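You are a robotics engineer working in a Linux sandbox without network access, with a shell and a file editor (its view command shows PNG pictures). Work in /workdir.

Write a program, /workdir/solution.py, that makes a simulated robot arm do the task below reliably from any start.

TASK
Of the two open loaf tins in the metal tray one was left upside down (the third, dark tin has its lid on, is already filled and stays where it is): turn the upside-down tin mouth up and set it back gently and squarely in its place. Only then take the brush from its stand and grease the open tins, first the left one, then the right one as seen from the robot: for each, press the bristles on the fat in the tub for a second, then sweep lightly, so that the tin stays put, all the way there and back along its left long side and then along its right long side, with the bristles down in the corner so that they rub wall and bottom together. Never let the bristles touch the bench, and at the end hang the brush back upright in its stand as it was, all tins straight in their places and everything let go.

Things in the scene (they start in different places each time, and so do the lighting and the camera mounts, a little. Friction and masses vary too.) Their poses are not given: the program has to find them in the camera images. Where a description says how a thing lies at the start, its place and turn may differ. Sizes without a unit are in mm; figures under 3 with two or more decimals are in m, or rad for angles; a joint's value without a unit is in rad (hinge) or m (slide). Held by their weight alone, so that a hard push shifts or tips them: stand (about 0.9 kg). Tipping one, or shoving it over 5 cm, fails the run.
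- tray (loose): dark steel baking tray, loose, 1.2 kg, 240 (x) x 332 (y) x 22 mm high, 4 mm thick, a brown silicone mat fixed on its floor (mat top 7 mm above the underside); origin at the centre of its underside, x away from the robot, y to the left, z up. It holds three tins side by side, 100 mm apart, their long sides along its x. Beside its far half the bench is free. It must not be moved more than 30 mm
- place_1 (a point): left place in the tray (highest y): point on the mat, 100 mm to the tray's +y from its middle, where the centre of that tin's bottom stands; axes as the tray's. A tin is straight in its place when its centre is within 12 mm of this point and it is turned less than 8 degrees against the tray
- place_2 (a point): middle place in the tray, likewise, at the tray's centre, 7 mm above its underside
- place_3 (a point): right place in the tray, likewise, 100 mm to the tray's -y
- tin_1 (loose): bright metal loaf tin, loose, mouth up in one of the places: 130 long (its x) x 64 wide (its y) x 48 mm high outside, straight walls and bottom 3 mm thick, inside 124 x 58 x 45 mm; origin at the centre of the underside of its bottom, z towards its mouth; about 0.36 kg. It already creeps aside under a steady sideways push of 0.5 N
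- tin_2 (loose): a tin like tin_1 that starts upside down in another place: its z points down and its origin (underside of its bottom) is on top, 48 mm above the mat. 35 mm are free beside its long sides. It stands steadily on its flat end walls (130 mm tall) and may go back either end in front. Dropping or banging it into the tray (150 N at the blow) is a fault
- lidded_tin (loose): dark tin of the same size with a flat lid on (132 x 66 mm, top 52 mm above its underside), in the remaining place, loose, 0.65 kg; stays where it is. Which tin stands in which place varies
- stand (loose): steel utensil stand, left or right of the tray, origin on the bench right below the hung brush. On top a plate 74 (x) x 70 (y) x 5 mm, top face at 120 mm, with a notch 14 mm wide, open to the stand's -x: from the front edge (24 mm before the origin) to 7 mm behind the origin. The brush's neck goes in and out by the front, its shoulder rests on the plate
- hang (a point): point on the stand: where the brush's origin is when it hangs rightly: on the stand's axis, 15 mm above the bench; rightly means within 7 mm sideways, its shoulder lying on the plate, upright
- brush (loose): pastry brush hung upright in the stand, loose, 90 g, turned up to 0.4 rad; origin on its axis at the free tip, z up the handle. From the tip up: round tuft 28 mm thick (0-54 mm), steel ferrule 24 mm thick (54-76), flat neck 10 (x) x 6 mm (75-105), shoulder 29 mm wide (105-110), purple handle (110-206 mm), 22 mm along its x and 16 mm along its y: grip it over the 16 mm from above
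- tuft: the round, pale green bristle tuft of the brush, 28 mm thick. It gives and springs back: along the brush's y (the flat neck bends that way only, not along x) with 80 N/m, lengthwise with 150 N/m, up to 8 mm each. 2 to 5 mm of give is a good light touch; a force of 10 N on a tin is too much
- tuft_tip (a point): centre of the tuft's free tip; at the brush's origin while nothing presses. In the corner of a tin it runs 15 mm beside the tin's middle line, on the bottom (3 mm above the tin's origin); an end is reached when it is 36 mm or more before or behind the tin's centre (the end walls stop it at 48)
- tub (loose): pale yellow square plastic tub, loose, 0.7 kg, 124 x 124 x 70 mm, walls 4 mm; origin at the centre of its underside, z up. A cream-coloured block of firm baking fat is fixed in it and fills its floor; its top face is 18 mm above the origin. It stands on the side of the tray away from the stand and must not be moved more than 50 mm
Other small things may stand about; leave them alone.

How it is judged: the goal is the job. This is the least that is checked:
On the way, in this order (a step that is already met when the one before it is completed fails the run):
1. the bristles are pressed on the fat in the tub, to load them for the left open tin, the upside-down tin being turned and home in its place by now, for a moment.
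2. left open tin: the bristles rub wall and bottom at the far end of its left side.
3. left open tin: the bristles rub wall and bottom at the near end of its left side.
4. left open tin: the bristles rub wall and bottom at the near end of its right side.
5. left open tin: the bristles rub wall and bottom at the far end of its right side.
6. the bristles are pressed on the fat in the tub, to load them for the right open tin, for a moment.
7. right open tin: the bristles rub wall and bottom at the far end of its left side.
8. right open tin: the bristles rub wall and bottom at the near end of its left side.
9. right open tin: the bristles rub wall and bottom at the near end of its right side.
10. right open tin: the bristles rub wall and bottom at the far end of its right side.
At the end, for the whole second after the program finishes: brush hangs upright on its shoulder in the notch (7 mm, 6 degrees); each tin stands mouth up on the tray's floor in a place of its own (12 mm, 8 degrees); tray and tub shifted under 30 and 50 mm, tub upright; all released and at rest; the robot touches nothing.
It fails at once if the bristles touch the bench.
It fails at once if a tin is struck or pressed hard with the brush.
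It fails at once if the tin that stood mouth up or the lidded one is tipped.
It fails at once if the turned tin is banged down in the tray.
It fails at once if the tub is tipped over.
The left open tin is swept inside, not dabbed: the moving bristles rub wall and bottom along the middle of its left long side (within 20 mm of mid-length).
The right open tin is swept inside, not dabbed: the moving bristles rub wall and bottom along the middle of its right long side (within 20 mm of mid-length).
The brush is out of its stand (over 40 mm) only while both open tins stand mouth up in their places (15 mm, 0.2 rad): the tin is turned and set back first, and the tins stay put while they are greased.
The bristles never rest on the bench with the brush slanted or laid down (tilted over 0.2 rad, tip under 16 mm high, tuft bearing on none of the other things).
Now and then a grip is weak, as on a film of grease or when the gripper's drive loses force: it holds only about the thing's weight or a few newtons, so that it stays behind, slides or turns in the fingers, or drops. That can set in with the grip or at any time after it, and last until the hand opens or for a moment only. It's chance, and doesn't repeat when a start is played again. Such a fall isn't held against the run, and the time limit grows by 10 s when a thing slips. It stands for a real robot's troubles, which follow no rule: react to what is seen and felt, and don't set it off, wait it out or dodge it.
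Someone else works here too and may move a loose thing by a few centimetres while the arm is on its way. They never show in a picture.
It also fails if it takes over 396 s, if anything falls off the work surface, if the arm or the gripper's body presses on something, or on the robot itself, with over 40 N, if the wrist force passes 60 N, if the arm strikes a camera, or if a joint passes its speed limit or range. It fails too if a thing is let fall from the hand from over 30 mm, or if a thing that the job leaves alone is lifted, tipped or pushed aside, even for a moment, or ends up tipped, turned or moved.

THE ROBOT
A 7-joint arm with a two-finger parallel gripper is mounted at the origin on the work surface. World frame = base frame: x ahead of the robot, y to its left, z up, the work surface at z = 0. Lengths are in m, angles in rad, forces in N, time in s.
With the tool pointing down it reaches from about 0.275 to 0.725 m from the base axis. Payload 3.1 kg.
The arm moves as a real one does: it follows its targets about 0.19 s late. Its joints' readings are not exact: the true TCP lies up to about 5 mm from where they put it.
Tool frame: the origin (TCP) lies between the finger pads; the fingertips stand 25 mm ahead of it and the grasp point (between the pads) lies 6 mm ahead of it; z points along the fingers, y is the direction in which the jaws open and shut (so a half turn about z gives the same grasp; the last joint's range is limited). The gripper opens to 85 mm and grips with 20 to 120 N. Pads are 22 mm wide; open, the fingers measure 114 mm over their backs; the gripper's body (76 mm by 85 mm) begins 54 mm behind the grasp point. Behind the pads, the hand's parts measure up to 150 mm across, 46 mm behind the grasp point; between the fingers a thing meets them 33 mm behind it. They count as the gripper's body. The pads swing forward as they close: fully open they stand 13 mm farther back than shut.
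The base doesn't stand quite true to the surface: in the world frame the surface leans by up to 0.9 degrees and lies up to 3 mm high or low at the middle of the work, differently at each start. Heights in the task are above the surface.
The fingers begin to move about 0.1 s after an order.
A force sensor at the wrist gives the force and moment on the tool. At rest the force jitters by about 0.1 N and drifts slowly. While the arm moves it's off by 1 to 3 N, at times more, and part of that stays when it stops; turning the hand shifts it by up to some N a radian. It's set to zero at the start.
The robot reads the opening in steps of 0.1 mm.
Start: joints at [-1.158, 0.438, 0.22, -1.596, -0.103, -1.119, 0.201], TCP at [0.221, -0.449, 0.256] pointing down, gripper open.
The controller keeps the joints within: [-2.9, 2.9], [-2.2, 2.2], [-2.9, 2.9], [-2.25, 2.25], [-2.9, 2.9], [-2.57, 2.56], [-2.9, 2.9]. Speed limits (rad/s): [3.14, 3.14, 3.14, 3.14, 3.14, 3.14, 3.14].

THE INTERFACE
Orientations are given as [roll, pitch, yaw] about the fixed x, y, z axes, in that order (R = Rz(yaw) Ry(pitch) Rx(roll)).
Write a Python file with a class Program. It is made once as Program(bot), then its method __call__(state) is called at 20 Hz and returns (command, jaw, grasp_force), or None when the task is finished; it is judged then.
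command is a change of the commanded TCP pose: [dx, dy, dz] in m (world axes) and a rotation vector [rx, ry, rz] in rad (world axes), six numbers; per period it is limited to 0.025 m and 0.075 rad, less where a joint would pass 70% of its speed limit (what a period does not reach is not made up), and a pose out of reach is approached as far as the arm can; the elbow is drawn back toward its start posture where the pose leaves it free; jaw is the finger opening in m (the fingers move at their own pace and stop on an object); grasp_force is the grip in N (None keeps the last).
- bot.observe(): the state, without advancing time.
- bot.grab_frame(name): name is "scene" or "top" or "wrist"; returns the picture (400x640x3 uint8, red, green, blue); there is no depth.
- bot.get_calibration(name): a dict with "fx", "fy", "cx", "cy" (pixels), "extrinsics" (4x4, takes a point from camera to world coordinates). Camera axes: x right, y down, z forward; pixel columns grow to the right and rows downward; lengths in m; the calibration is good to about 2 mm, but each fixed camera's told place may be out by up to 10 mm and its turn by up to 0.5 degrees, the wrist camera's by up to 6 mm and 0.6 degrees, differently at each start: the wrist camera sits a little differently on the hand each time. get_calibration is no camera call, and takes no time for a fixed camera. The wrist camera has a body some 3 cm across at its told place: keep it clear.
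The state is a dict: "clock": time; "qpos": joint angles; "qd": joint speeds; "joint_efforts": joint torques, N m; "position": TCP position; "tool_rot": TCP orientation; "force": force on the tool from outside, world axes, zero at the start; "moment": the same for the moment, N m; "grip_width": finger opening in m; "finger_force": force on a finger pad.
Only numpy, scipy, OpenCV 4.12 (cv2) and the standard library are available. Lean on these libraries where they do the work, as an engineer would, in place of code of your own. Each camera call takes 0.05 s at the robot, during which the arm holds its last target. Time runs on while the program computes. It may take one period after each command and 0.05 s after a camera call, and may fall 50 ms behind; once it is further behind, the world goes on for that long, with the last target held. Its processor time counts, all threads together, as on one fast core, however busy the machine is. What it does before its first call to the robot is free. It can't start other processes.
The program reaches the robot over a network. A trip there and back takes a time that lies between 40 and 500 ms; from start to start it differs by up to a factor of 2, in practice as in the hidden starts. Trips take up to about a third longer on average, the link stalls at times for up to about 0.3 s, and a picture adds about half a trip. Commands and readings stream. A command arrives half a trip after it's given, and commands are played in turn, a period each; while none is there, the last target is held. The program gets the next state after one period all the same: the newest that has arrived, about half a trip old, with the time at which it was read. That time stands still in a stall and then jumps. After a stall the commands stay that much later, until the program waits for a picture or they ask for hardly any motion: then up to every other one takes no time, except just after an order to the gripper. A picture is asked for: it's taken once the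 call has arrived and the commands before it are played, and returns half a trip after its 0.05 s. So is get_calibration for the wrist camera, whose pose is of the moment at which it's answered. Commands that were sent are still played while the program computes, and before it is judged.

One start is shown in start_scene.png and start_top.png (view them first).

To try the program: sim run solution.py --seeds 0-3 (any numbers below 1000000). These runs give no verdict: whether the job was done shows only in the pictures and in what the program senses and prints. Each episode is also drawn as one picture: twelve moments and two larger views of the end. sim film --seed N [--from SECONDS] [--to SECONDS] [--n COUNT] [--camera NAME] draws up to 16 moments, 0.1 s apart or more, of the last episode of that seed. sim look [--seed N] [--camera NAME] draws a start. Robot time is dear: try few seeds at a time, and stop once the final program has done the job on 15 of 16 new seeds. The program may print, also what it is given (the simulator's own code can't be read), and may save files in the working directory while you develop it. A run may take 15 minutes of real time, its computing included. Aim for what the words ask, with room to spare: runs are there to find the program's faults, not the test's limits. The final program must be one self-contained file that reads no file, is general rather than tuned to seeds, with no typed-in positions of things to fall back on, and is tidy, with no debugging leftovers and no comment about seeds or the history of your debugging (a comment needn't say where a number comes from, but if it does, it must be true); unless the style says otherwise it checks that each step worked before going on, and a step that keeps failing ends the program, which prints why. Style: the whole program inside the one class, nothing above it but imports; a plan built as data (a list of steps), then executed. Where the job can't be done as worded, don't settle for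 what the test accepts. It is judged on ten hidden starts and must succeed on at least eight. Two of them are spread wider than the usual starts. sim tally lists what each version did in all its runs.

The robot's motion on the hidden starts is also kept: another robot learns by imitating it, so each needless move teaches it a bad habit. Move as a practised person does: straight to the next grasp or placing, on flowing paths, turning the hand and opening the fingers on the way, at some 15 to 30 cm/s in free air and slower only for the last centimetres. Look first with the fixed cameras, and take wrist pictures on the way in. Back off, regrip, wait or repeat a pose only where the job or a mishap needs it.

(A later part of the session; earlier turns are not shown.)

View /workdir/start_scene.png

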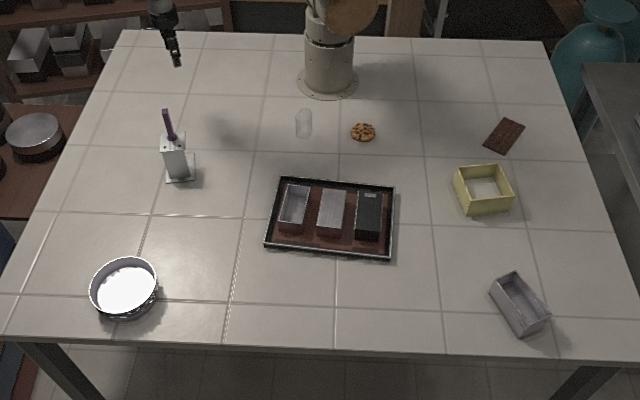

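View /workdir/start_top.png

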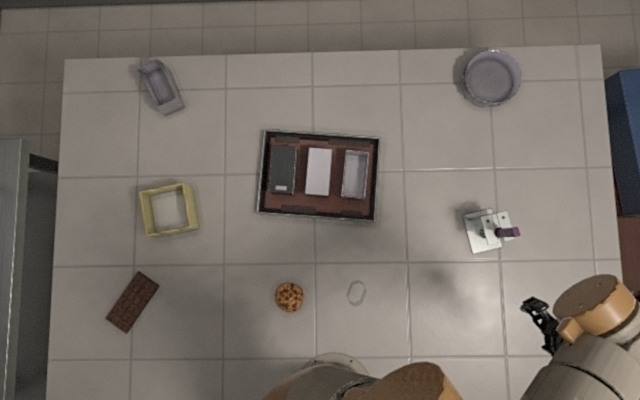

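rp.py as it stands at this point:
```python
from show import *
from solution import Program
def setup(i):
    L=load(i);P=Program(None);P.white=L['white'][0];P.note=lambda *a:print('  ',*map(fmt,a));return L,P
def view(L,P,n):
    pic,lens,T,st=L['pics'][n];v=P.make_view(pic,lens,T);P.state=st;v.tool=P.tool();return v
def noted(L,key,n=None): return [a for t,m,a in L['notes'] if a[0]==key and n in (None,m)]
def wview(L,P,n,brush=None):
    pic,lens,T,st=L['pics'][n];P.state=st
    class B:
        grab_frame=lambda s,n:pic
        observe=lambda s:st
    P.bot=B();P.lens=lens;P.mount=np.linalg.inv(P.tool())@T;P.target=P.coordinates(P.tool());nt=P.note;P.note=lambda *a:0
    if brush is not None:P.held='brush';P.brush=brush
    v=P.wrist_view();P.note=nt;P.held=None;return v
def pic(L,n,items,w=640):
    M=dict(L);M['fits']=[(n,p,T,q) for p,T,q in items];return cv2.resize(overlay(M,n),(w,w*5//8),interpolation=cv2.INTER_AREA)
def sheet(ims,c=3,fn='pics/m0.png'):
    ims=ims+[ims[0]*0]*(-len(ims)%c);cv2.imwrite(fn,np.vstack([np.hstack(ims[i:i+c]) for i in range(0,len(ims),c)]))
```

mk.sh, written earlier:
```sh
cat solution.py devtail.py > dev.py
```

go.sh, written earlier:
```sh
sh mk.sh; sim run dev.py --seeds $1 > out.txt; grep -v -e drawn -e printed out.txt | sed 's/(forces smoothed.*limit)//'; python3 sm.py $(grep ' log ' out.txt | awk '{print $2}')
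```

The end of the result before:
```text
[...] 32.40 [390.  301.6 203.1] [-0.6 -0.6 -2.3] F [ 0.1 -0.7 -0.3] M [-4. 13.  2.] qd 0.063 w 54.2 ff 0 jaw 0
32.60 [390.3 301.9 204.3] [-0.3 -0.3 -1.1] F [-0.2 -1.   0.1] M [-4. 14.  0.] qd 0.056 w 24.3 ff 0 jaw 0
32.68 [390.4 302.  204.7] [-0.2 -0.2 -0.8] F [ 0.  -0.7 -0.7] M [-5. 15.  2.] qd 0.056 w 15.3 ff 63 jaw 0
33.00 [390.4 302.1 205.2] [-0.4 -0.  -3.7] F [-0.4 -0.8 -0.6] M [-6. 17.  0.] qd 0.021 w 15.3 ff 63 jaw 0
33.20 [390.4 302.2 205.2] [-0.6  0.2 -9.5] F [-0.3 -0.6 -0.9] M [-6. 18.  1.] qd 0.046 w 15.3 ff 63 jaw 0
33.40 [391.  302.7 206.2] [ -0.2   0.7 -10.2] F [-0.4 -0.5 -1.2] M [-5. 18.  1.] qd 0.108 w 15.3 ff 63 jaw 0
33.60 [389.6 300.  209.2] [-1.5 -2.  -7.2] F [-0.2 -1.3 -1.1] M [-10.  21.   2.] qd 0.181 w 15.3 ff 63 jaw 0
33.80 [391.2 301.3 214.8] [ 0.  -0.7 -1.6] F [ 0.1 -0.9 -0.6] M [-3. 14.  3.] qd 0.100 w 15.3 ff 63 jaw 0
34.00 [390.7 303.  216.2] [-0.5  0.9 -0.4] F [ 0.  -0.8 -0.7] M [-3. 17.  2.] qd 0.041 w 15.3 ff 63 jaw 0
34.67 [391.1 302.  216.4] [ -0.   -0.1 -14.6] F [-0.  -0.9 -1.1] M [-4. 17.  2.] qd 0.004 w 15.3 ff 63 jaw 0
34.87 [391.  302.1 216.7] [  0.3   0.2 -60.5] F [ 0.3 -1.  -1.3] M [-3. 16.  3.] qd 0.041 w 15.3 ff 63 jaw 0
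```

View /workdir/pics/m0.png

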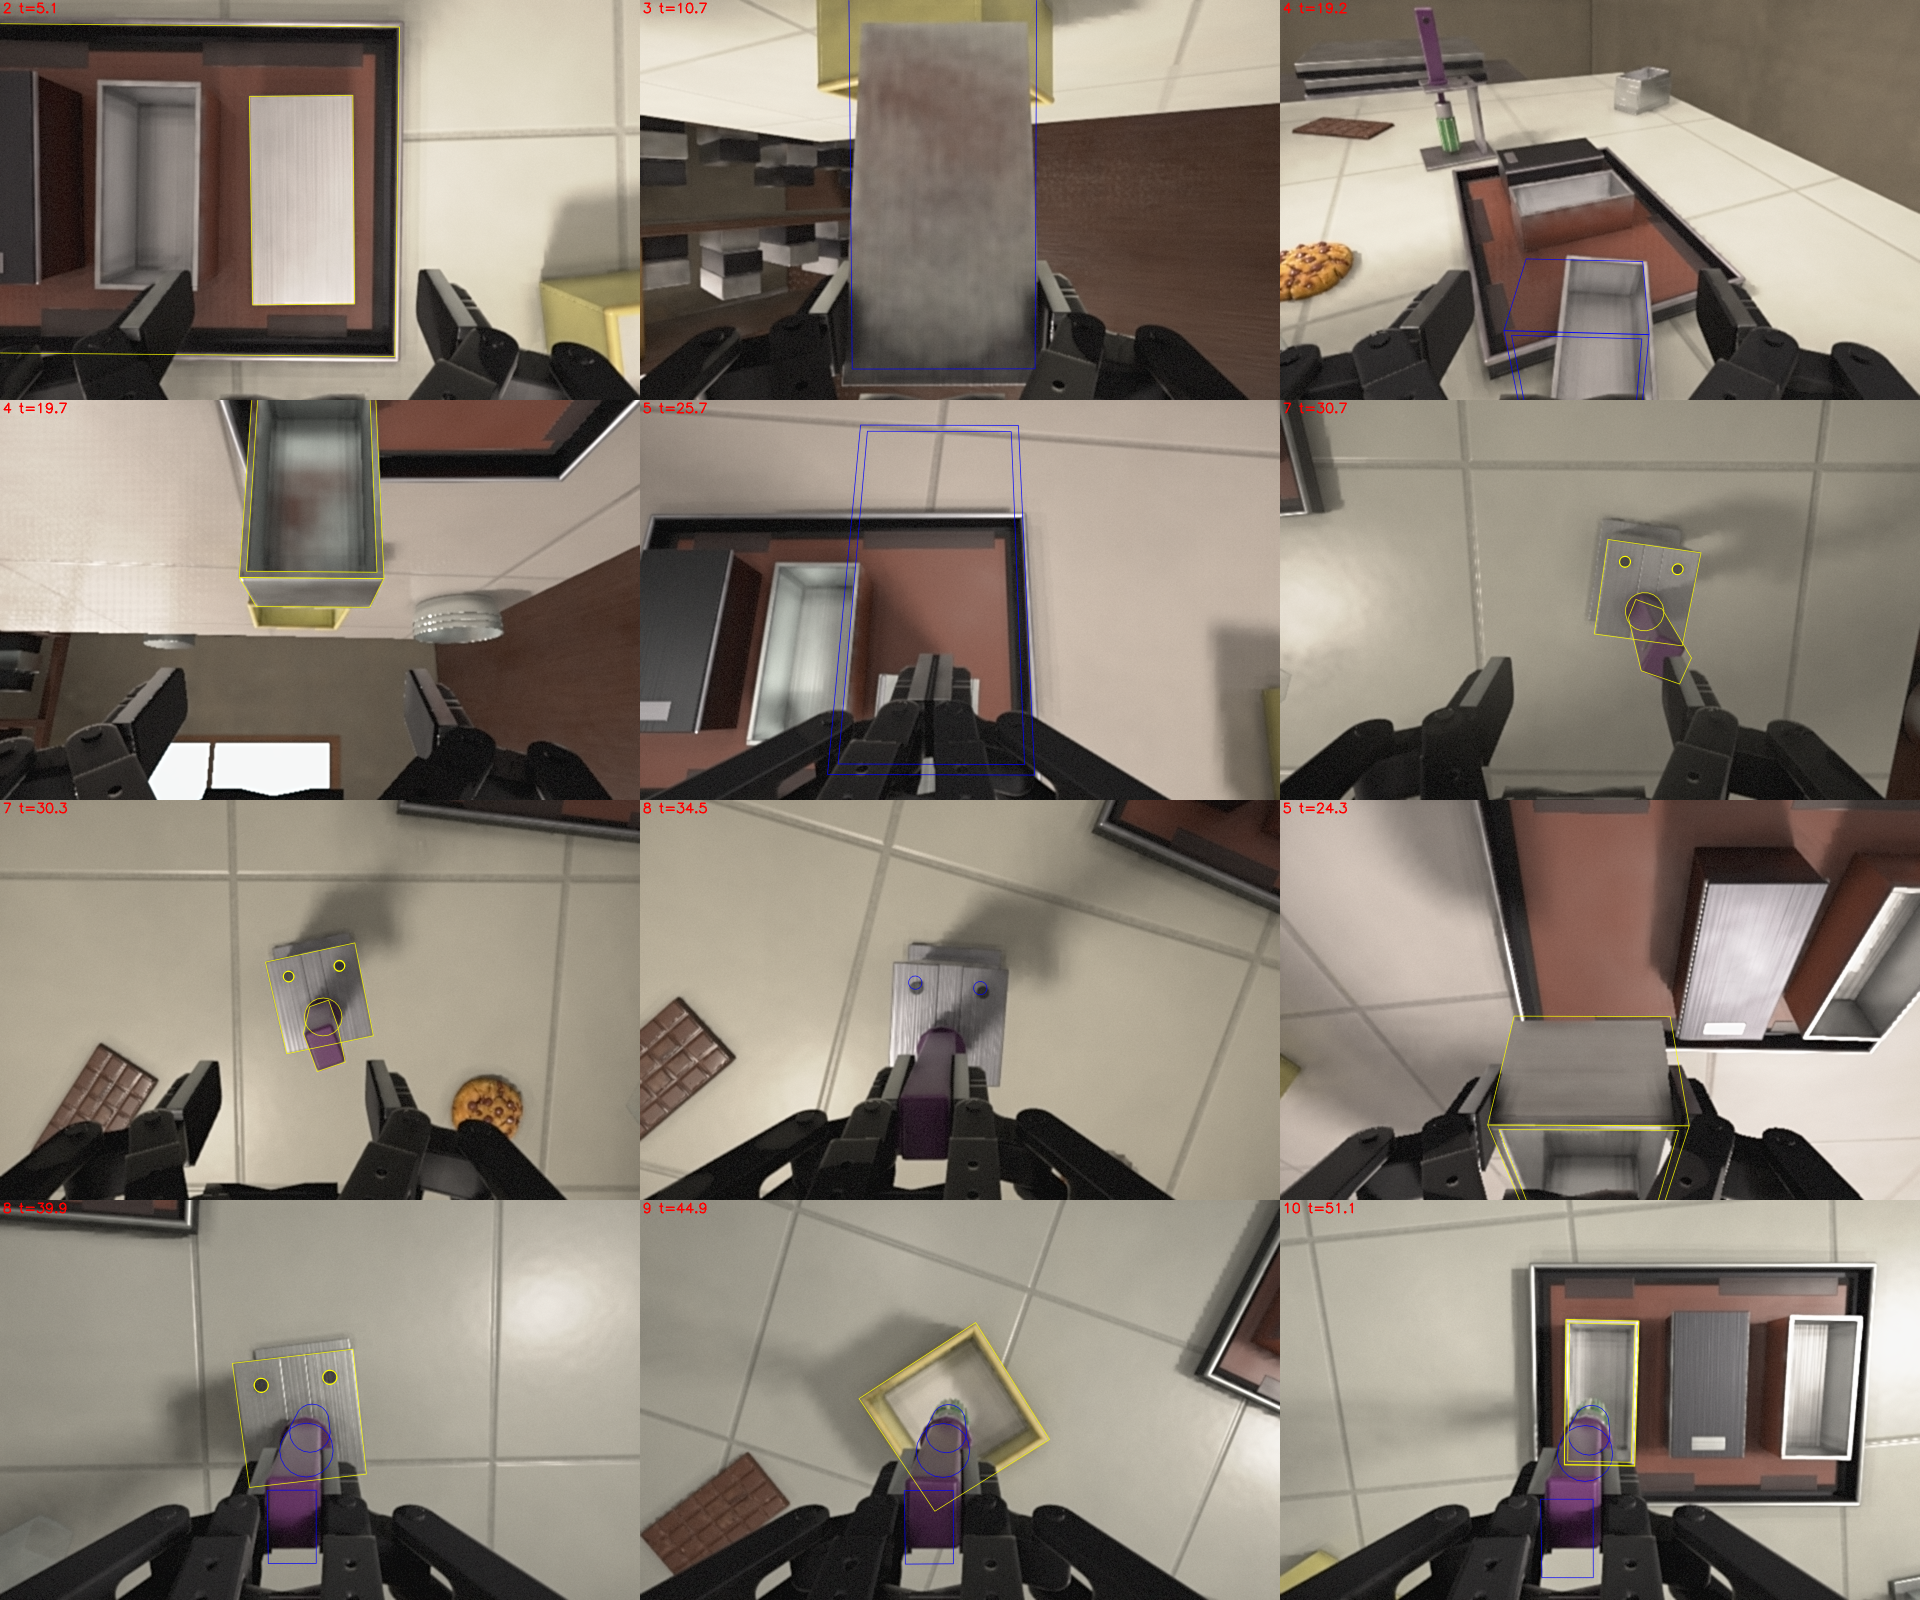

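```bash
cd /workdir; cat > t13.py <<'E'
from rp import *
ims=[]
for id in ('ebfb','9728','e9f0','a0c4'):
    L=load(id)
    for n in (8,9,10): ims.append(overlay(L,n,3,False)[150*3:400*3,250*3:356*3])
sheet(ims,6)
for id in ('ebfb','9728','e9f0','a0c4'):
    L=load(id);print(id,[fmt(a[1]) for a in noted(L,'plate')],fmt(noted(L,'gripped')[0][1]),fmt(noted(L,'mount')[0][1]))
E
python3 t13.py
```

View /workdir/pics/m0.png

```text
ebfb ['[381.9 -315.7 -1.0|-0.0 0.0 5.2]', '[383.8 -314.2 1.6|-0.0 0.0 5.1]', '[383.5 -313.9 -0.8|-0.0 0.0 5.8]', '[389.6 -314.5 -0.3|-0.0 -0.0 6.2]'] [-35.3 0.0 180.3|180.0 -11.5 0.0] [1.2 0.2 -3.2|0.0 0.0 0.0]
9728 ['[383.5 -375.8 -6.1|0.0 -0.0 -11.7]', '[384.8 -374.9 -4.6|0.0 -0.0 -11.6]', '[383.5 -376.3 -6.5|0.0 -0.0 -12.1]', '[384.3 -375.2 -5.3|0.0 -0.0 -11.8]'] [-0.0 0.0 185.1|180.0 0.0 0.0] [-1.0 -1.0 -0.9|0.0 0.0 -0.1]
e9f0 ['[539.6 318.9 -4.2|-0.0 0.0 9.3]', '[538.5 319.3 -1.4|-0.0 -0.0 9.2]', '[539.7 318.4 -2.4|-0.0 -0.0 9.8]', '[539.9 318.6 -2.4|-0.0 -0.0 9.8]'] [-28.3 -0.0 181.7|180.0 -9.2 0.0] [-1.0 3.6 -1.9|-0.0 0.0 0.0]
a0c4 ['[449.3 -450.2 -5.5|-0.0 -0.0 -10.3]', '[449.8 -448.5 -4.0|0.0 -0.0 -10.5]', '[449.3 -451.6 -2.7|0.0 -0.0 -10.3]', '[449.5 -449.5 -3.8|0.0 -0.0 -10.7]'] [0.0 0.0 184.4|180.0 0.0 0.0] [-5.6 2.3 2.4|-0.0 -0.0 0.1]
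```

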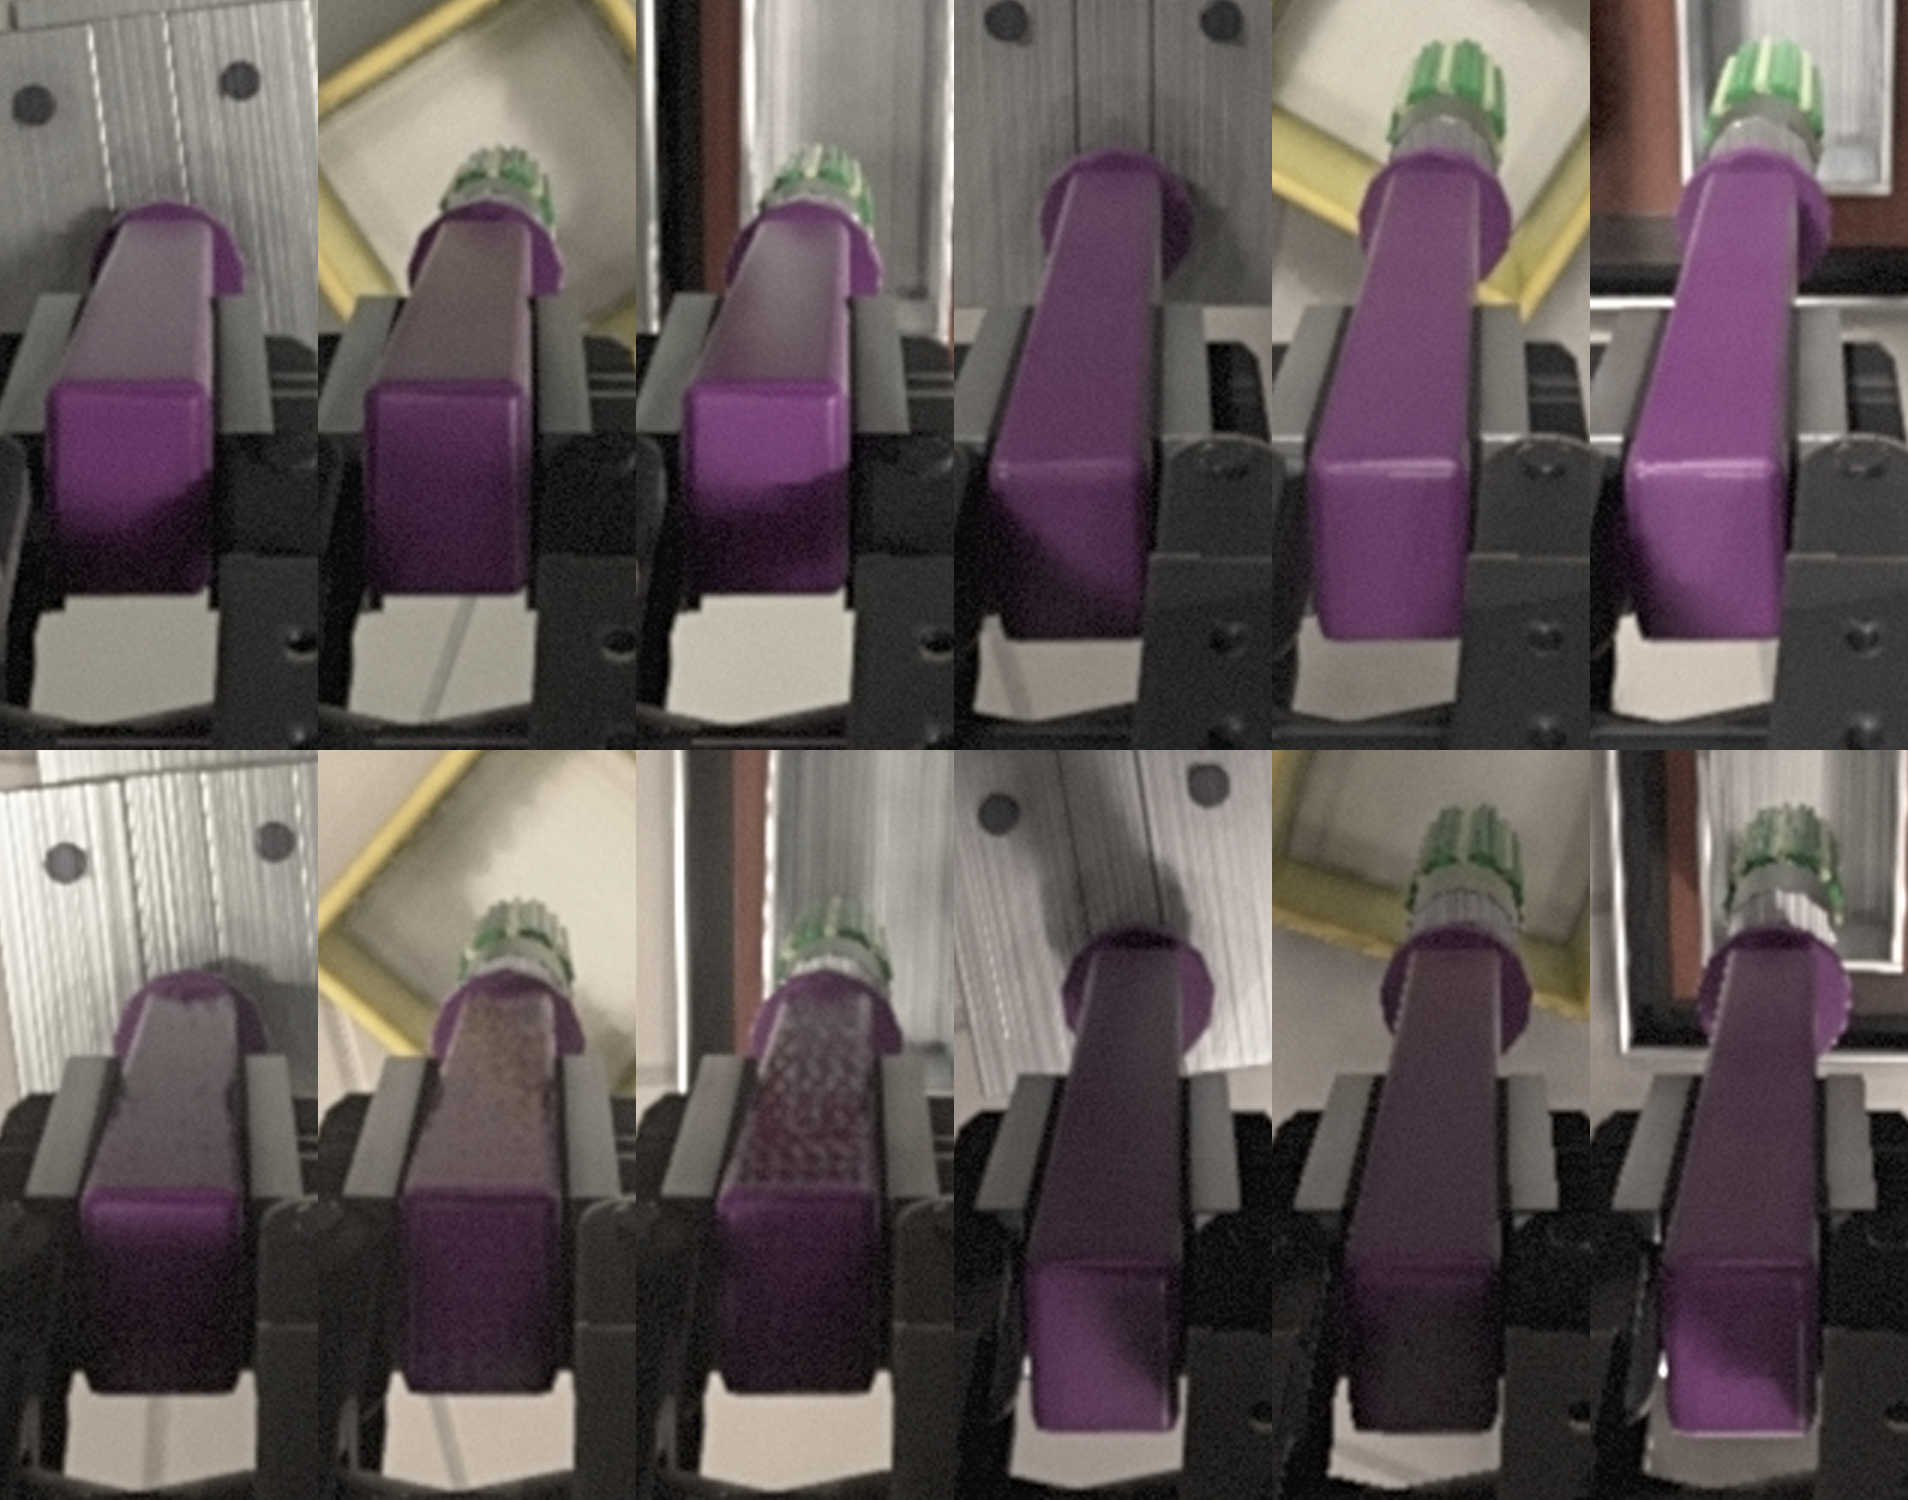

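```bash
cd /workdir; cat > t14.py <<'E'
from rp import *
import os
ids=[os.path.basename(f)[4:-4] for f in sorted(glob.glob('data/run_*.pkl'))][1:]
for id in ids:
    L,P=setup(id);P.note=lambda *a:0
    if not noted(L,'tin'):continue
    sv=noted(L,'survey')[0];tr=noted(L,'tray')[0][1];k=sv[5];tin=noted(L,'tin')[0][2]
    top=view(L,P,0);T,_=P.fit([top],P.tin_top,sv[1]@P.pose((0,P.PLACES[k],.031)),P.spread(.01,.001,.001,.1),(3,2,2))
    f=lambda v:'(%5.1f %5.1f)'%tuple(v[:2]*1e3)
    o='%s tray w-t %s tin-in-tray top %s wrist %s'%(id[-4:],f(tr[:3,3]-sv[1][:3,3]),f((np.linalg.inv(sv[1])@T)[:3,3]-[0,P.PLACES[k],0]),f((np.linalg.inv(tr)@tin)[:3,3]-[0,P.PLACES[k],0]))
    if noted(L,'plate'):o+=' stand '+f(noted(L,'plate')[0][1][:3,3]-sv[3][:3,3])+f(noted(L,'plate')[-1][1][:3,3]-noted(L,'plate')[0][1][:3,3])
    if noted(L,'tub'):o+=' tub '+f(noted(L,'tub')[0][1][:3,3]-sv[2][:3,3])+f(noted(L,'tub')[-1][1][:3,3]-noted(L,'tub')[0][1][:3,3])
    # inner edge strength
    def inner(v,T):
        rows=P.outline(v,P.tin_mouth,T,v.hidden);px=P.project(v,P.apply(T,rows[:,:3]));return np.median(P.contrast(v,px,rows,np.arange(-1,1.1,.5)).max(1))
    v=wview(L,P,2);o+=' | bottom %.3f %.3f'%(inner(v,tin),P.hollowness(v,tin))
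    j=[j for j in range(3) if j not in sv[4:6]][0]
    if abs(j-k)==1:
        U,q=P.fit([v],P.tin_top,tr@P.pose((0,P.PLACES[j],.031)),P.spread(.01,.003,.001,.1),(10,6,3,2));o+=' mouth %.3f %.3f'%(inner(v,U),P.hollowness(v,U))
    for n in (3,4):
        F=max([f for f in L['fits'] if f[0]==n],key=lambda f:f[3]);v=wview(L,P,n);o+=' #%d %.3f'%(n,inner(v,F[2]@P.pose(roll=np.pi*(n==3))))
    print(o)
E
python3 t14.py
```

```text
3849 tray w-t ( -9.8  -1.9) tin-in-tray top (  3.3   1.6) wrist (  4.4   0.8) stand ( -8.8   6.9)(  0.4   0.6) tub ( -8.4   0.5)( -0.3  -0.1) | bottom 0.021 0.013 mouth 0.166 0.120 #3 0.009 #4 0.173
1378 tray w-t (-13.4  -3.9) tin-in-tray top ( -1.7  -0.3) wrist ( -0.4  -0.5) stand ( -8.3  -8.4)(  0.3  -0.8) tub (-12.9 -10.3)(  2.6  -0.5) | bottom 0.025 0.018 mouth 0.422 0.187 #3 0.012 #4 0.099
1468 tray w-t (  3.1 -16.2) tin-in-tray top ( -1.7   0.8) wrist ( -0.3   1.0) stand ( -0.1  -9.8)(  0.3   0.7) tub (  8.0  -7.3)(  1.3  -0.8) | bottom 0.022 0.012 #3 0.007 #4 0.156
3589 tray w-t ( -2.2  -4.1) tin-in-tray top ( -5.5  -2.8) wrist ( -5.2  -1.7) stand (  2.7  -6.6)(  1.5  -0.3) tub ( -1.0 -16.5)( -1.2   1.1) | bottom 0.026 0.018 mouth 0.225 0.098 #3 0.008 #4 0.062
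3664 tray w-t (  1.7  -0.4) tin-in-tray top ( -6.2   1.9) wrist ( -3.9   2.4) | bottom 0.023 0.008 mouth 0.117 0.075 #3 0.013 #4 0.026
23c4 tray w-t ( -5.3   2.1) tin-in-tray top ( -3.7  -1.4) wrist ( -2.3  -1.2) | bottom 0.023 0.018 mouth 0.173 0.132 #3 0.012 #4 0.139
Traceback (most recent call last):
  File "/workdir/t14.py", line 21, in <module>
    F=max([f for f in L['fits'] if f[0]==n],key=lambda f:f[3]);v=wview(L,P,n);o+=' #%d %.3f'%(n,inner(v,F[2]@P.pose(roll=np.pi*(n==3))))
                                                                                                ~~~~~^^^^^^^^^^^^^^^^^^^^^^^^^^^^^^^^^^
  File "/workdir/t14.py", line 15, in inner
    rows=P.outline(v,P.tin_mouth,T,v.hidden);px=P.project(v,P.apply(T,rows[:,:3]));return np.median(P.contrast(v,px,rows,np.arange(-1,1.1,.5)).max(1))
                                                                                                    ~~~~~~~~~~^^^^^^^^^^^^^^^^^^^^^^^^^^^^^^^^
  File "/workdir/solution.py", line 860, in contrast
    gx, gy = (cv2.remap(g, grid, None, cv2.INTER_CUBIC) for g in view.gradient)
    ^^^^^^
  File "/workdir/solution.py", line 860, in <genexpr>
    gx, gy = (cv2.remap(g, grid, None, cv2.INTER_CUBIC) for g in view.gradient)
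              ~~~~~~~~~^^^^^^^^^^^^^^^^^^^^^^^^^^^^^^^^
cv2.error: OpenCV(4.12.0) /io/opencv/modules/imgproc/src/imgwarp.cpp:1703: error: (-215:Assertion failed) !_map1.empty() in function 'remap'
```

```bash
cd /workdir && wc -l solution.py && sed -n 1,480p solution.py
```

```bash
cd /workdir && sed -n 481,1000p solution.py
```

```bash
cd /workdir && for f in ed.py devtail.py mk.sh go.sh sm.py show.py mos.py crop.py st.py rp.py; do echo "#### $f"; cat $f; done; ls data | head -80; sim tally
```

```text
989 solution.py
import itertools
from collections import Counter
from types import SimpleNamespace as Bag

import cv2
import numpy as np
from scipy.spatial.transform import Rotation


class Program:
    """Turns the upside-down loaf tin over, greases both open tins and hangs the brush back.

    Poses are 4x4 matrices in metres; the shapes given to box() and drum() are in millimetres.
    A tin's frame lies at the middle of its box, with z towards the mouth.
    """

    class Setback(Exception):
        """A step did not work; the remedy is the steps to do before trying it again."""

        def __init__(self, reason, remedy=()):
            super().__init__(reason)
            self.remedy = list(remedy)

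    PLAN = [
        ("survey",),
        ("turn_tin",),
        ("take_brush",),
        ("load_brush",),
        ("grease", "left"),
        ("load_brush",),
        ("grease", "right"),
        ("hang_brush",),
        ("inspect",),
    ]
    TRIES = 4
    PERIOD = 0.05

    # The arm: the offset before each joint and before the TCP, the joint axes, ranges and resting posture.
    LINKS = np.array([(0, 0, 0), (0, 0, 366), (0, 119.4, 0), (0, 0, 416.6), (0, -99.4, 0), (0, 0, 326.8), (0, -74, 0),
                      (0, 0, 335.2)]) / 1000
    AXES = np.array([(0, 0, 1), (0, 1, 0), (0, 0, 1), (0, -1, 0), (0, 0, 1), (0, -1, 0), (0, 0, 1)], float)
    RANGES = np.array([2.9, 2.2, 2.9, 2.25, 2.9, 2.56, 2.9])
    ELBOW_PULL = 0.5 * np.array([0, 1, 1, 1, 1, 1, 0])
    # The comfortable distances from the shoulder to the wrist.
    NEAREST, FARTHEST = 0.37, 0.705
    # Balls that enclose the fingers, the hand and the camera: x, y, z, radius in the tool frame.
    HAND = np.array([(0, 47, 8, 10), (0, -47, 8, 10), (0, 48, -15, 11), (0, -48, -15, 11), (0, 53, -45, 19),
                     (0, -53, -45, 19), (0, 0, -90, 48), (0, 0, -150, 52), (0, 0, -210, 55), (0, 0, -270, 60),
                     (0, 0, -335, 80), (73, 9, -118, 32)]) / 1000
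    DOWN = np.diag([1.0, -1.0, -1.0, 1.0])

    # Speeds of the TCP.
    FAST, NEAR, SWEEP = 0.27, 0.10, 0.045
    TOUCH = 0.002

    TIN = np.array([0.065, 0.032, 0.024])
    MAT = 0.007
    PLACES = (0.1, 0.0, -0.1)
    CARRY_HEIGHT = 0.18
    GRIP_HEIGHT = 0.181
    SIDE_GIVE, TIP_GIVE = 0.0032, 0.0038

    # Weights of red, green and blue that make a thing stand out.
    GREY = (1 / 3, 1 / 3, 1 / 3)
    BLUE = (-0.4, 0.4, 1.0)
    PURPLE = (0.3, -1.8, 1.5)
    DARK_PURPLE = (0.0, -2.1, 1.2)
    GREEN = (-2.5, 3.0, -0.8)
    YELLOW = (0.0, 1.5, -1.5)

    def __init__(self, bot):
        self.bot = bot
        self.state = None
        self.script = self.execute()
        self.jaw, self.force = 0.085, 60.0
        self.held, self.rested = None, False
        self.tray_rim = [(self.box((-117, 117), (-163, 163), (22,)), self.BLUE, -1)]
        self.tin_top = [(self.box((-65, 65), (-32, 32), (24,)), self.BLUE, 1)]
        self.tin_mouth = [(self.box((-62, 62), (-29, 29), (24,)), self.GREY, 0)]
        self.tin_body = self.box((-65, 65), (-32, 32), (-24, 24))
        self.lidded_body = self.box((-66, 66), (-33, 33), (-24, 28))
        self.tub_rim = [(self.box((-63.3, 63.3), (-63.3, 63.3), (70,)), self.YELLOW, 1),
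                        (self.box((-54, 54), (-54, 54), (70,)), self.YELLOW, -0.5)]
        self.screws = [(self.drum(4.1, (120.5,), 35.5, y), self.GREY, -1) for y in (20, -20)]
        self.plate = [(self.box((-24, 50), (-35, 35), (120,)), self.GREY, 0)]
        self.handle = self.box((-10.7, 10.7), (-7.7, 7.7), (110, 206))
        self.collar = self.drum(14.5, (105, 110))
        self.ferrule = self.drum(12, (54, 76))
        self.tuft = self.drum(14, (0, 54))

    def __call__(self, state):
        self.state = state
        command = next(self.script, None)
        return None if command is None else (command, self.jaw, self.force)

    def execute(self):
        todo, failures = list(self.PLAN), Counter()
        while todo:
            name, *arguments = step = todo[0]
            try:
                yield from getattr(self, name)(*arguments)
                todo.pop(0)
            except self.Setback as setback:
                print(f"{self.state['clock']:.1f} s, {name}: {setback}")
                failures[step] += 1
                if failures[step] == self.TRIES:
                    print(f"Stopped: {name} keeps failing.")
                    return
                todo[:0] = setback.remedy
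        print("Done.")

    def require(self, condition, reason, remedy=()):
        if not condition:
            raise self.Setback(reason, remedy)

    def note(self, *a):
        pass

    # ---------------------------------------------------------------- steps

    def survey(self):
        """Find everything with the fixed cameras, and calibrate the wrist camera on the fingers."""
        self.target = self.coordinates(self.tool())
        self.target[3:5] = 0
        self.posture = self.state["qpos"].copy()
        picture = self.bot.grab_frame("top")
        self.white = np.median(picture[100:300, 100:540].reshape(-1, 3), axis=0).astype(np.float32)
        top = self.bench = self.fixed_view("top", picture)
        self.calibrate_wrist()
        self.tray, score = self.search(top, self.tray_rim, self.pose((0.56, 0, 0)), (0.24, 0.3),
                                       np.arange(-0.6, 0.61, 0.04), 0.004)
        self.require(score > 0.35, "the tray is not in sight")
        self.tray, _ = self.fit([top], self.tray_rim, self.tray, self.spread(0.02, 0.001, 0.001, 0.1), (3, 2, 2))
        self.sort_tins([top])
        self.tub, score = self.search(top, self.tub_rim, self.pose((0.5, 0, 0)), (0.35, 0.62),
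                                      np.arange(-0.78, 0.78, 0.13), 0.005)
        self.require(score > 0.15, "the tub is not in sight")
        spot = self.purple_spot(top, 0.19)
        self.require(spot is not None, "the brush is not in sight")
        self.stand = self.pose((spot[0], spot[1], 0))
        self.note("survey", self.tray, self.tub, self.stand, self.lidded, self.turned)
        yield from ()

    def turn_tin(self):
        """Bring the upside-down tin home mouth up, standing it on its end on the way."""
        k = self.turned
        while not self.is_home(k):
            yield from self.move_tin(k)

    def move_tin(self, k):
        """One pick and place that brings tin k nearer to standing mouth up in its place."""
        grip, goal = self.choose_move(k)
        hand = self.tins[k] @ grip
        self.jaw = 0.084
        yield from self.travel(self.route(self.last_pose(), self.look_pose(self.tins[k], hand)))
        seen, tray = self.tins[k], self.tray
        self.see_tin((yield from self.look()), k)
        if np.linalg.norm(seen[:3, 3] - self.tins[k][:3, 3]) > 0.025:
            grip, goal = self.choose_move(k)
        else:
            goal = self.tray @ np.linalg.inv(tray) @ goal
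        hand = self.tins[k] @ grip
        yield from self.travel([(self.raised(hand, 0.04), self.FAST), (hand, self.NEAR)])
        yield from self.close(2 * np.abs(grip[:3, 1]) @ self.TIN, 80)
        in_hand = np.linalg.inv(self.tool()) @ self.tins[k]
        in_hand[1, 3] = 0
        yield from self.travel(self.carry_route(hand, goal @ grip))
        view = yield from self.look()
        in_hand = self.see_held_tin(view, in_hand)
        hand = goal @ np.linalg.inv(in_hand)
        yield from self.set_down(hand)
        yield from self.release(0.084)
        self.tins[k] = self.tool() @ in_hand
        self.note("set", self.tins[k], goal)
        self.exit = [(self.raised(self.matrix(self.target), 0.06), 0.18)]

    def take_brush(self):
        """Grip the brush, lift it off its shoulder, and see that it came along."""
        lean = self.brush_lean()
        over = self.hand_pose(self.apply(self.stand, (-0.005, 0, 0.28)), 0.0, lean)
        yield from self.travel(self.route(self.last_pose(), over), jaw=0.06)
        self.check_tins()
        brush = self.see_hung_brush((yield from self.look()))
        hand = brush @ self.hand_pose((0, 0, self.GRIP_HEIGHT), 0.0, lean) @ self.pose((0, 0, -0.006))
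        yield from self.travel([(self.raised(hand, 0.05), self.FAST), (hand, self.NEAR)])
        yield from self.close(0.016, 60)
        self.brush_turn = self.heading(brush) - self.heading(self.stand)
        self.brush, self.held = np.linalg.inv(hand) @ brush, "brush"
        gripped_at = self.tool()[2, 3] - hand[2, 3]
        yield from self.travel([(self.brush_hand(self.on_stand(0, 0.011, self.brush_turn / 2)), 0.04)])
        view = yield from self.look()
        before = self.stand[2, 3]
        self.fit_stand(view, self.stand)
        self.brush = self.brush @ self.pose((0, 0, self.stand[2, 3] - before - gripped_at))
        self.note("gripped", self.brush, self.stand[2, 3] - before, gripped_at)
        self.note("lifted", *self.fit_brush(view, self.brush, 0.01))
        self.exit = [(self.brush_hand(self.on_stand(-0.048, 0.014)), self.NEAR),
                     (self.brush_hand(self.on_stand(-0.06, 0.12)), self.FAST)]

    def load_brush(self):
        """Press the bristles on the fat."""
        yaw = np.arctan2(self.tub[1, 3], self.tub[0, 3]) / 2
        yield from self.travel(self.brush_route(self.pose((*self.tub[:2, 3], 0.1), yaw)))
        view = yield from self.look()
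        self.see_held_brush(view)
        self.see_tub(view)
        free = self.resting_force()
        fat = self.apply(self.tub, (0, 0, 0.018))
        at = lambda height: self.brush_hand(self.pose(fat + (0, 0, height), yaw))
        yield from self.travel([(at(0.05), self.FAST), (at(0.008), 0.15), (at(-self.TIP_GIVE - 0.001), 0.03)])
        yield from self.settle()
        forces = []
        for _ in range(20):
            yield np.zeros(6)
            forces.append(self.state["force"][2])
        self.note("fat", (np.mean(forces[5:]) - free) / 0.15, np.linalg.inv(self.tub) @ self.tool() @ self.brush)
        self.exit = [(at(0.082), 0.2)]

    def resting_force(self):
        after_picture, self.state = self.state, self.bot.observe()
        return (after_picture["force"][2] + self.state["force"][2]) / 2

    def grease(self, which):
        """Sweep there and back along the left long side of a tin, then along its right."""
        k = (min if which == "left" else max)(self.tins)
        yield from self.travel(self.brush_route(self.in_tin(k, -0.025, 0, 0.075)))
        view = yield from self.look()
        self.see_held_brush(view)
        self.see_open_tin(view, k, 0.05)
        free = self.resting_force()
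        at = lambda x, y, z: self.brush_hand(self.in_tin(k, x, y, z))
        way = [(at(-0.034, 0.004, 0.05), self.FAST), (at(-0.038, 0.008, 0.008), self.NEAR)]
        depth = -self.TIP_GIVE
        for side in (1, -1):
            wall = side * (0.015 + self.SIDE_GIVE)
            yield from self.travel(way + [(at(-0.041, wall, depth), 0.03)])
            view = yield from self.look()
            self.see_open_tin(view, k, 0)
            self.note("corner", (self.resting_force() - free) / 0.15, np.linalg.inv(self.in_tin(k, 0, 0, 0)) @ self.tool() @ self.brush)
            yield from self.travel([(at(-0.036, wall, depth), self.SWEEP), (at(0.0425, wall, depth), self.SWEEP)])
            yield from self.travel([(at(0.038, wall, depth + 0.002), self.SWEEP), (at(0.025, wall, depth), self.SWEEP),
                                    (at(-0.0425, wall, depth), self.SWEEP)])
            way = [(at(-0.040, -0.008, -0.001), self.SWEEP)]
        self.exit = [(at(-0.036, -0.006, 0.006), self.SWEEP), (at(-0.028, 0, 0.06), 0.15), (at(-0.02, 0, 0.09), self.FAST)]

    def hang_brush(self):
        yield from self.travel(self.brush_route(self.on_stand(-0.055, 0.12)))
        view = yield from self.look()
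        self.see_held_brush(view)
        self.see_stand(view)
        at = lambda *where: self.brush_hand(self.on_stand(*where))
        yield from self.travel([(at(-0.052, 0.014), 0.2), (at(-0.03, 0.012), self.NEAR), (at(0, 0.010), 0.06),
                                (at(0, 0.001, self.brush_turn), 0.025)])
        yield from self.wait(0.2)
        yield from self.release(0.055)
        self.held = None
        yield from self.travel([(self.raised(self.matrix(self.target), 0.075), 0.18)])

    def inspect(self):
        brush = self.see_hung_brush((yield from self.look()))
        self.note("hung", np.linalg.inv(self.stand) @ brush)
        self.check_tins()
        yield from ()

    # ---------------------------------------------------------------- planning

    def place(self, k):
        return self.tray @ self.pose((0, self.PLACES[k], self.MAT + self.TIN[2]))

    def is_home(self, k, shift=0.009, turn=0.1):
        off = np.linalg.inv(self.place(k)) @ self.tins[k]
        return off[2, 2] > 0.99 and np.hypot(*off[:2, 3]) < shift and abs(off[1, 0]) < turn

    def in_tin(self, k, x, y, z):
        """The upright brush with its tip z above the bottom of tin k, x towards the far end."""
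        tin = self.tins[k] @ self.pose(yaw=0 if self.tins[k][0, 0] > 0 else np.pi)
        return tin @ self.pose((x, y, z + 0.003 - self.TIN[2]))

    def on_stand(self, x, z, turn=0.0):
        """The brush x behind and z above its hanging place."""
        return self.stand @ self.pose((x, 0, 0.015 + z), turn)

    def brush_hand(self, brush):
        return brush @ np.linalg.inv(self.brush)

    def hand_pose(self, xyz, yaw, lean):
        """The hand pointing down, then leant so that it points ahead."""
        return self.pose(xyz, yaw, -lean) @ self.DOWN

    def stretch(self, hands):
        """The distance from the shoulder to the wrist."""
        return np.linalg.norm(hands[..., :3, 3] - hands[..., :3, :3] @ self.LINKS[7] - self.LINKS[1], axis=-1)

    def brush_lean(self):
        """The least lean of the hand on the brush that brings all the brushwork within reach."""
        tips = [self.apply(self.stand, (0, 0, 0.09)), self.apply(self.stand, (-0.06, 0, 0.135)),
                self.apply(self.tub, (0, 0, 0.1))]
        tips += [self.in_tin(k, x, 0, z)[:3, 3] for k in self.tins for x, z in ((0.045, 0), (-0.02, 0.09))]
        for lean in np.arange(0, 0.4, 0.02):
            hands = np.array([self.hand_pose(tip + (0, 0, self.GRIP_HEIGHT + 0.006), 0, lean) for tip in tips])
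            if self.stretch(hands).max() < self.FARTHEST - 0.01:
                break
        return lean

    def obstacles(self, k):
        """Everything but tin k, as (pose, half sizes) of boxes."""
        boxes = [(self.place(self.lidded), (0.066, 0.033, 0.028)),
                 (self.tub @ self.pose((0, 0, 0.035)), (0.064, 0.064, 0.038))] + self.stand_boxes()
        boxes += [(tin, self.TIN) for j, tin in self.tins.items() if j != k]
        for s in (1, -1):
            boxes += [(self.tray @ self.pose((s * 0.118, 0, 0.011)), (0.002, 0.166, 0.011)),
                      (self.tray @ self.pose((0, s * 0.164, 0.011)), (0.12, 0.002, 0.011))]
        return boxes

    def stand_boxes(self):
        """The stand and the brush in it, with room for the error of a first sighting."""
        return [(self.stand @ self.pose((0.01, 0, 0.06)), (0.062, 0.062, 0.07)),
                (self.stand @ self.pose((0, 0, 0.12)), (0.033, 0.033, 0.112))]

    def clearance(self, points, boxes):
        gap = np.full(points.shape[:-1], np.inf)
        for T, half in boxes:
            outside = np.maximum(np.abs((points - T[:3, 3]) @ T[:3, :3]) - half, 0)
            gap = np.minimum(gap, np.sqrt((outside ** 2).sum(-1)))
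        return gap

    def strain(self, hands, boxes):
        """How awkward hand poses are: infinite where out of reach or in collision."""
        cost = np.full(hands.shape[:-2], np.inf)
        radial = np.arctan2(hands[..., 1, 3], hands[..., 0, 3])
        twist = np.abs((self.hand_yaw(hands) - radial + np.pi) % (2 * np.pi) - np.pi)
        stretch = self.stretch(hands)
        higher = hands.copy()
        higher[..., 2, 3] = np.maximum(higher[..., 2, 3], self.CARRY_HEIGHT)
        slack = np.minimum(np.minimum(stretch, self.stretch(higher)) - self.NEAREST,
                           self.FARTHEST - np.maximum(stretch, self.stretch(higher)))
        fine = (slack > 0) & (twist < 2.2) & (hands[..., 2, 2] < -0.22) & (np.abs(hands[..., 2, 1]) < 0.6)
        balls = hands[fine][:, None, :3, 3] + self.HAND[:, :3] @ hands[fine][:, :3, :3].transpose(0, 2, 1)
        room = np.minimum(self.clearance(balls, boxes), balls[..., 2] - self.tray[2, 3]) - self.HAND[:, 3]
        cost[fine] = np.where(room.min(1) > 0,
                              np.exp(-slack[fine] / 0.015) + np.exp(-room[:, 6:].min(1) / 0.02)
                              + np.maximum(twist[fine] - 1.6, 0) + 2 * np.maximum(0.7 + hands[fine][:, 2, 2], 0), np.inf)
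        return cost

    @staticmethod
    def hand_yaw(hands):
        return np.arctan2(hands[..., 0, 1], -hands[..., 1, 1])

    def effort(self, a, b):
        """Roughly the seconds from hand poses a to hand poses b."""
        turn = np.abs(self.hand_yaw(a) - self.hand_yaw(b))
        return np.linalg.norm(a[..., :3, 3] - b[..., :3, 3], axis=-1) / 0.2 + 0.4 * turn

    def tin_grips(self):
        """Hand poses in a tin's frame: across two opposite walls near an end, slanting in over the edge."""
        grips = []
        for roll, end, slant, flip in itertools.product(range(4), (0, np.pi), np.radians([15, 21, 27, 33, 39, 45]), (0, np.pi)):
            point = (-0.041, 0, self.TIN[2 - roll % 2] - 0.015)
            grips.append(self.pose(roll=roll * np.pi / 2) @ self.pose(yaw=end) @ self.hand_pose(point, 0, slant)
                         @ self.pose((0, 0, -0.006), flip))
        return np.array(grips)

    def standing_poses(self, k, boxes):
        """Free poses of tin k on its end: in its own place, or on bare bench next to the tray."""
        spots = [(x, self.PLACES[k] * 0.95, self.MAT) for x in (-0.066, -0.033, 0, 0.033, 0.066)]
        beside = [(x, y, 0) for x in (-0.06, 0, 0.06) for y in (0.225, -0.225)]
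        before = [(-0.175, y, 0) for y in (-0.15, -0.075, 0, 0.075, 0.15)]
        spots += [spot for spot in beside + before if self.is_bare(self.tray @ self.pose(spot))]
        spots = [s for s in spots if self.clearance(self.apply(self.tray, np.add(s, (0, 0, 0.01))), boxes) > 0.047]
        upright = np.array([self.pose((0, 0, self.TIN[0]), yaw, pitch) for pitch in (np.pi / 2, -np.pi / 2)
                            for yaw in np.arange(0, 2 * np.pi, np.pi / 16)])
        return np.concatenate([self.tray @ self.pose(spot) @ upright for spot in spots])

    def is_bare(self, spot):
        """Whether the first top picture shows plain bench at a spot, clear of the robot's foot."""
        patch = cv2.medianBlur(self.flatten(self.bench, spot, (0.04, 0.04), 0.004), 5)
        return spot[0, 3] > 0.36 and np.ptp(patch, axis=(0, 1)).max() < 0.3 * patch.mean()

    def options(self, k, boxes, grips):
        """Ways to bring tin k home, the easiest first: lists of one or two (grip, goal) moves."""
        tin, every = self.tins[k], self.tin_grips()
        homes = np.array([self.place(k) @ self.pose(yaw=yaw) for yaw in (0, np.pi)])
        first = every if grips is None else np.array(grips)
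        take = self.strain(tin @ first, boxes) if grips is None else np.zeros(len(first))
        first, take = first[np.isfinite(take)], take[np.isfinite(take)]
        take = take + 0.5 * self.effort(self.matrix(self.target), tin @ first)
        direct = take + self.strain(homes[:, None] @ first, boxes) + self.effort(tin @ first, homes[:, None] @ first)
        for h, g in self.cheapest(direct):
            yield [(first[g], homes[h])]
        lay = self.strain(homes[:, None] @ every, boxes)
        h, second = np.nonzero(np.isfinite(lay))
        stands = self.standing_poses(k, boxes)
        put, retake = stands[:, None] @ first, stands[:, None] @ every[second]
        there = take + self.strain(put, boxes) + self.effort(tin @ first, put)
        back = lay[h, second] + self.strain(retake, boxes) + self.effort(retake, homes[h] @ every[second])
        total = there[:, :, None] + back[:, None] + self.effort(put[:, :, None], retake[:, None])
        for s, g, j in self.cheapest(total):
            yield [(first[g], stands[s]), (every[second[j]], homes[h[j]])]

    @staticmethod
    def cheapest(costs, count=30):
        """Indices of finite costs, rising, and ever more thinly sampled so that they differ."""
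        order = np.argsort(costs, axis=None)[:np.isfinite(costs).sum()]
        ranks = np.unique(np.geomspace(1, len(order), count).astype(int)) - 1 if len(order) else []
        return [np.unravel_index(order[rank], costs.shape) for rank in ranks]

    def rehearse(self, k, moves, boxes, holding):
        """Play moves on the arm model; returns the least margin to joint limits and obstacles, in metres."""
        tin, at, q, leaving, margin = self.tins[k], self.target, self.state["qpos"], self.exit, np.inf
        for grip, goal in moves:
            hand, end = tin @ grip, goal @ grip
            way = self.carry_route(hand, end, holding) + [(end, 0.03)]
            if not holding:
                way = leaving + self.route(leaving[-1][0] if leaving else self.matrix(at), self.look_pose(tin, hand)) + [(hand, 0.05)] + way
            points, _, joints, balls = self.pace(at, q, way)
            room = np.minimum(self.clearance(balls[..., :3], boxes), balls[..., 2]) - balls[..., 3]
            margin = min(margin, room.min(), 0.1 * (self.RANGES - np.abs(joints)).min(), 0.03 * (-joints[:, 3].max() - 0.25))
            tin, at, q, leaving, holding = goal, points[-1], joints[-1], [(self.raised(end, 0.06), 0.05)], False
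        return margin

    def choose_move(self, k, grips=None, holding=False):
        """The grip on tin k and the pose to bring it to: home if possible, else on its end for a regrasp."""
        boxes, best = self.obstacles(k), (0.0, None)
        for moves in self.options(k, boxes, grips):
            if best[1] and len(moves) > len(best[1]):
                break
            margin = self.rehearse(k, moves, boxes, holding)
            self.note("option", len(moves), margin)
            if margin > best[0]:
                best = (margin, moves)
            if margin > 0.006:
                break
        self.require(best[1], "there is no clear way to bring the tin home")
        return best[1][0]

    def look_pose(self, tin, hand):
        """A pose on the way in to a grip from which the wrist camera has the tin in view."""
        standing = abs(tin[2, 0]) > 0.7
        return self.raised(hand @ self.pose((0, 0, -0.035)), 0.055) if standing else self.raised(hand, 0.11)

    def route(self, start, goal):
        """Waypoints for the empty hand: upright through a big turn, over the brush, and clear of the shoulder."""
        a, b = self.coordinates(start), self.coordinates(goal)
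        share = np.linspace(0, 1, 12)[1:-1]
        via = a + share[:, None] * (b - a)
        if abs(a[5] - b[5]) > 1.5 or a[4] * b[4] < -0.2:
            via[:, 2] += 0.02 * np.sin(np.pi * share)
        if abs(a[5] - b[5]) > 1.5:
            via[:, 4] *= 1 - 0.8 * np.sin(np.pi * share) ** 2
        elif abs(b[4]) > abs(a[4]):
            via[:, 4] = a[4] + share ** 2 * (b[4] - a[4])
        via = self.bowed(via, start, goal)
        hump = np.sin(np.pi * share)[:, None, None] ** 0.6 * (0, 0, 1)
        balls = np.array([self.apply(self.matrix(point), self.HAND[:, :3]) for point in via])
        lifts = np.arange(0, 0.15, 0.02)
        room = [(self.clearance(balls + lift * hump, self.stand_boxes()) - self.HAND[:, 3]).min() for lift in lifts]
        via[:, :3] += lifts[np.argmax(np.minimum(room, 0.02))] * hump[:, 0]
        return [(self.matrix(point), self.FAST) for point in via] + [(goal, self.FAST)]

    def bowed(self, via, start, goal):
        """Evenly spaced points between two poses, bent outwards if the wrist would pass near the shoulder."""
        bow = np.sin(np.pi * np.linspace(0, 1, len(via) + 2)[1:-1])
        least = min(self.NEAREST + 0.05, self.stretch(start), self.stretch(goal))
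        short = max(((least - self.stretch(np.array([self.matrix(point) for point in via]))) / bow).max(), 0)
        via[:, :2] *= 1 + 1.2 * short * bow[:, None] / np.linalg.norm(via[:, :2], axis=1, keepdims=True)
        return via

    def carry_route(self, start, end, lifted=False):
        """Waypoints that lift a tin so high that it would clear its neighbours hanging, and turn it over its goal."""
        a, b = self.coordinates(start), self.coordinates(end)
        height = self.CARRY_HEIGHT + self.tray[2, 3]
        a[2], b[2] = max(height, a[2] + 0.01), max(height, b[2] + 0.03)
        a[4] += 0.25 * (b[4] - a[4]) * (start[2, 3] < 0.08)
        lift = [] if lifted else [(self.raised(start, 0.012), 0.06), (self.raised(start, 0.04), 0.16)]
        return lift + [(self.matrix(a), 0.2), (self.matrix(b), 0.2)]

    def brush_route(self, brush):
        start, goal = self.last_pose(), self.brush_hand(brush)
        via = self.bowed(np.linspace(self.coordinates(start), self.coordinates(goal), 6)[1:-1], start, goal)
        return [(self.matrix(point), self.FAST) for point in via] + [(goal, self.FAST)]
```

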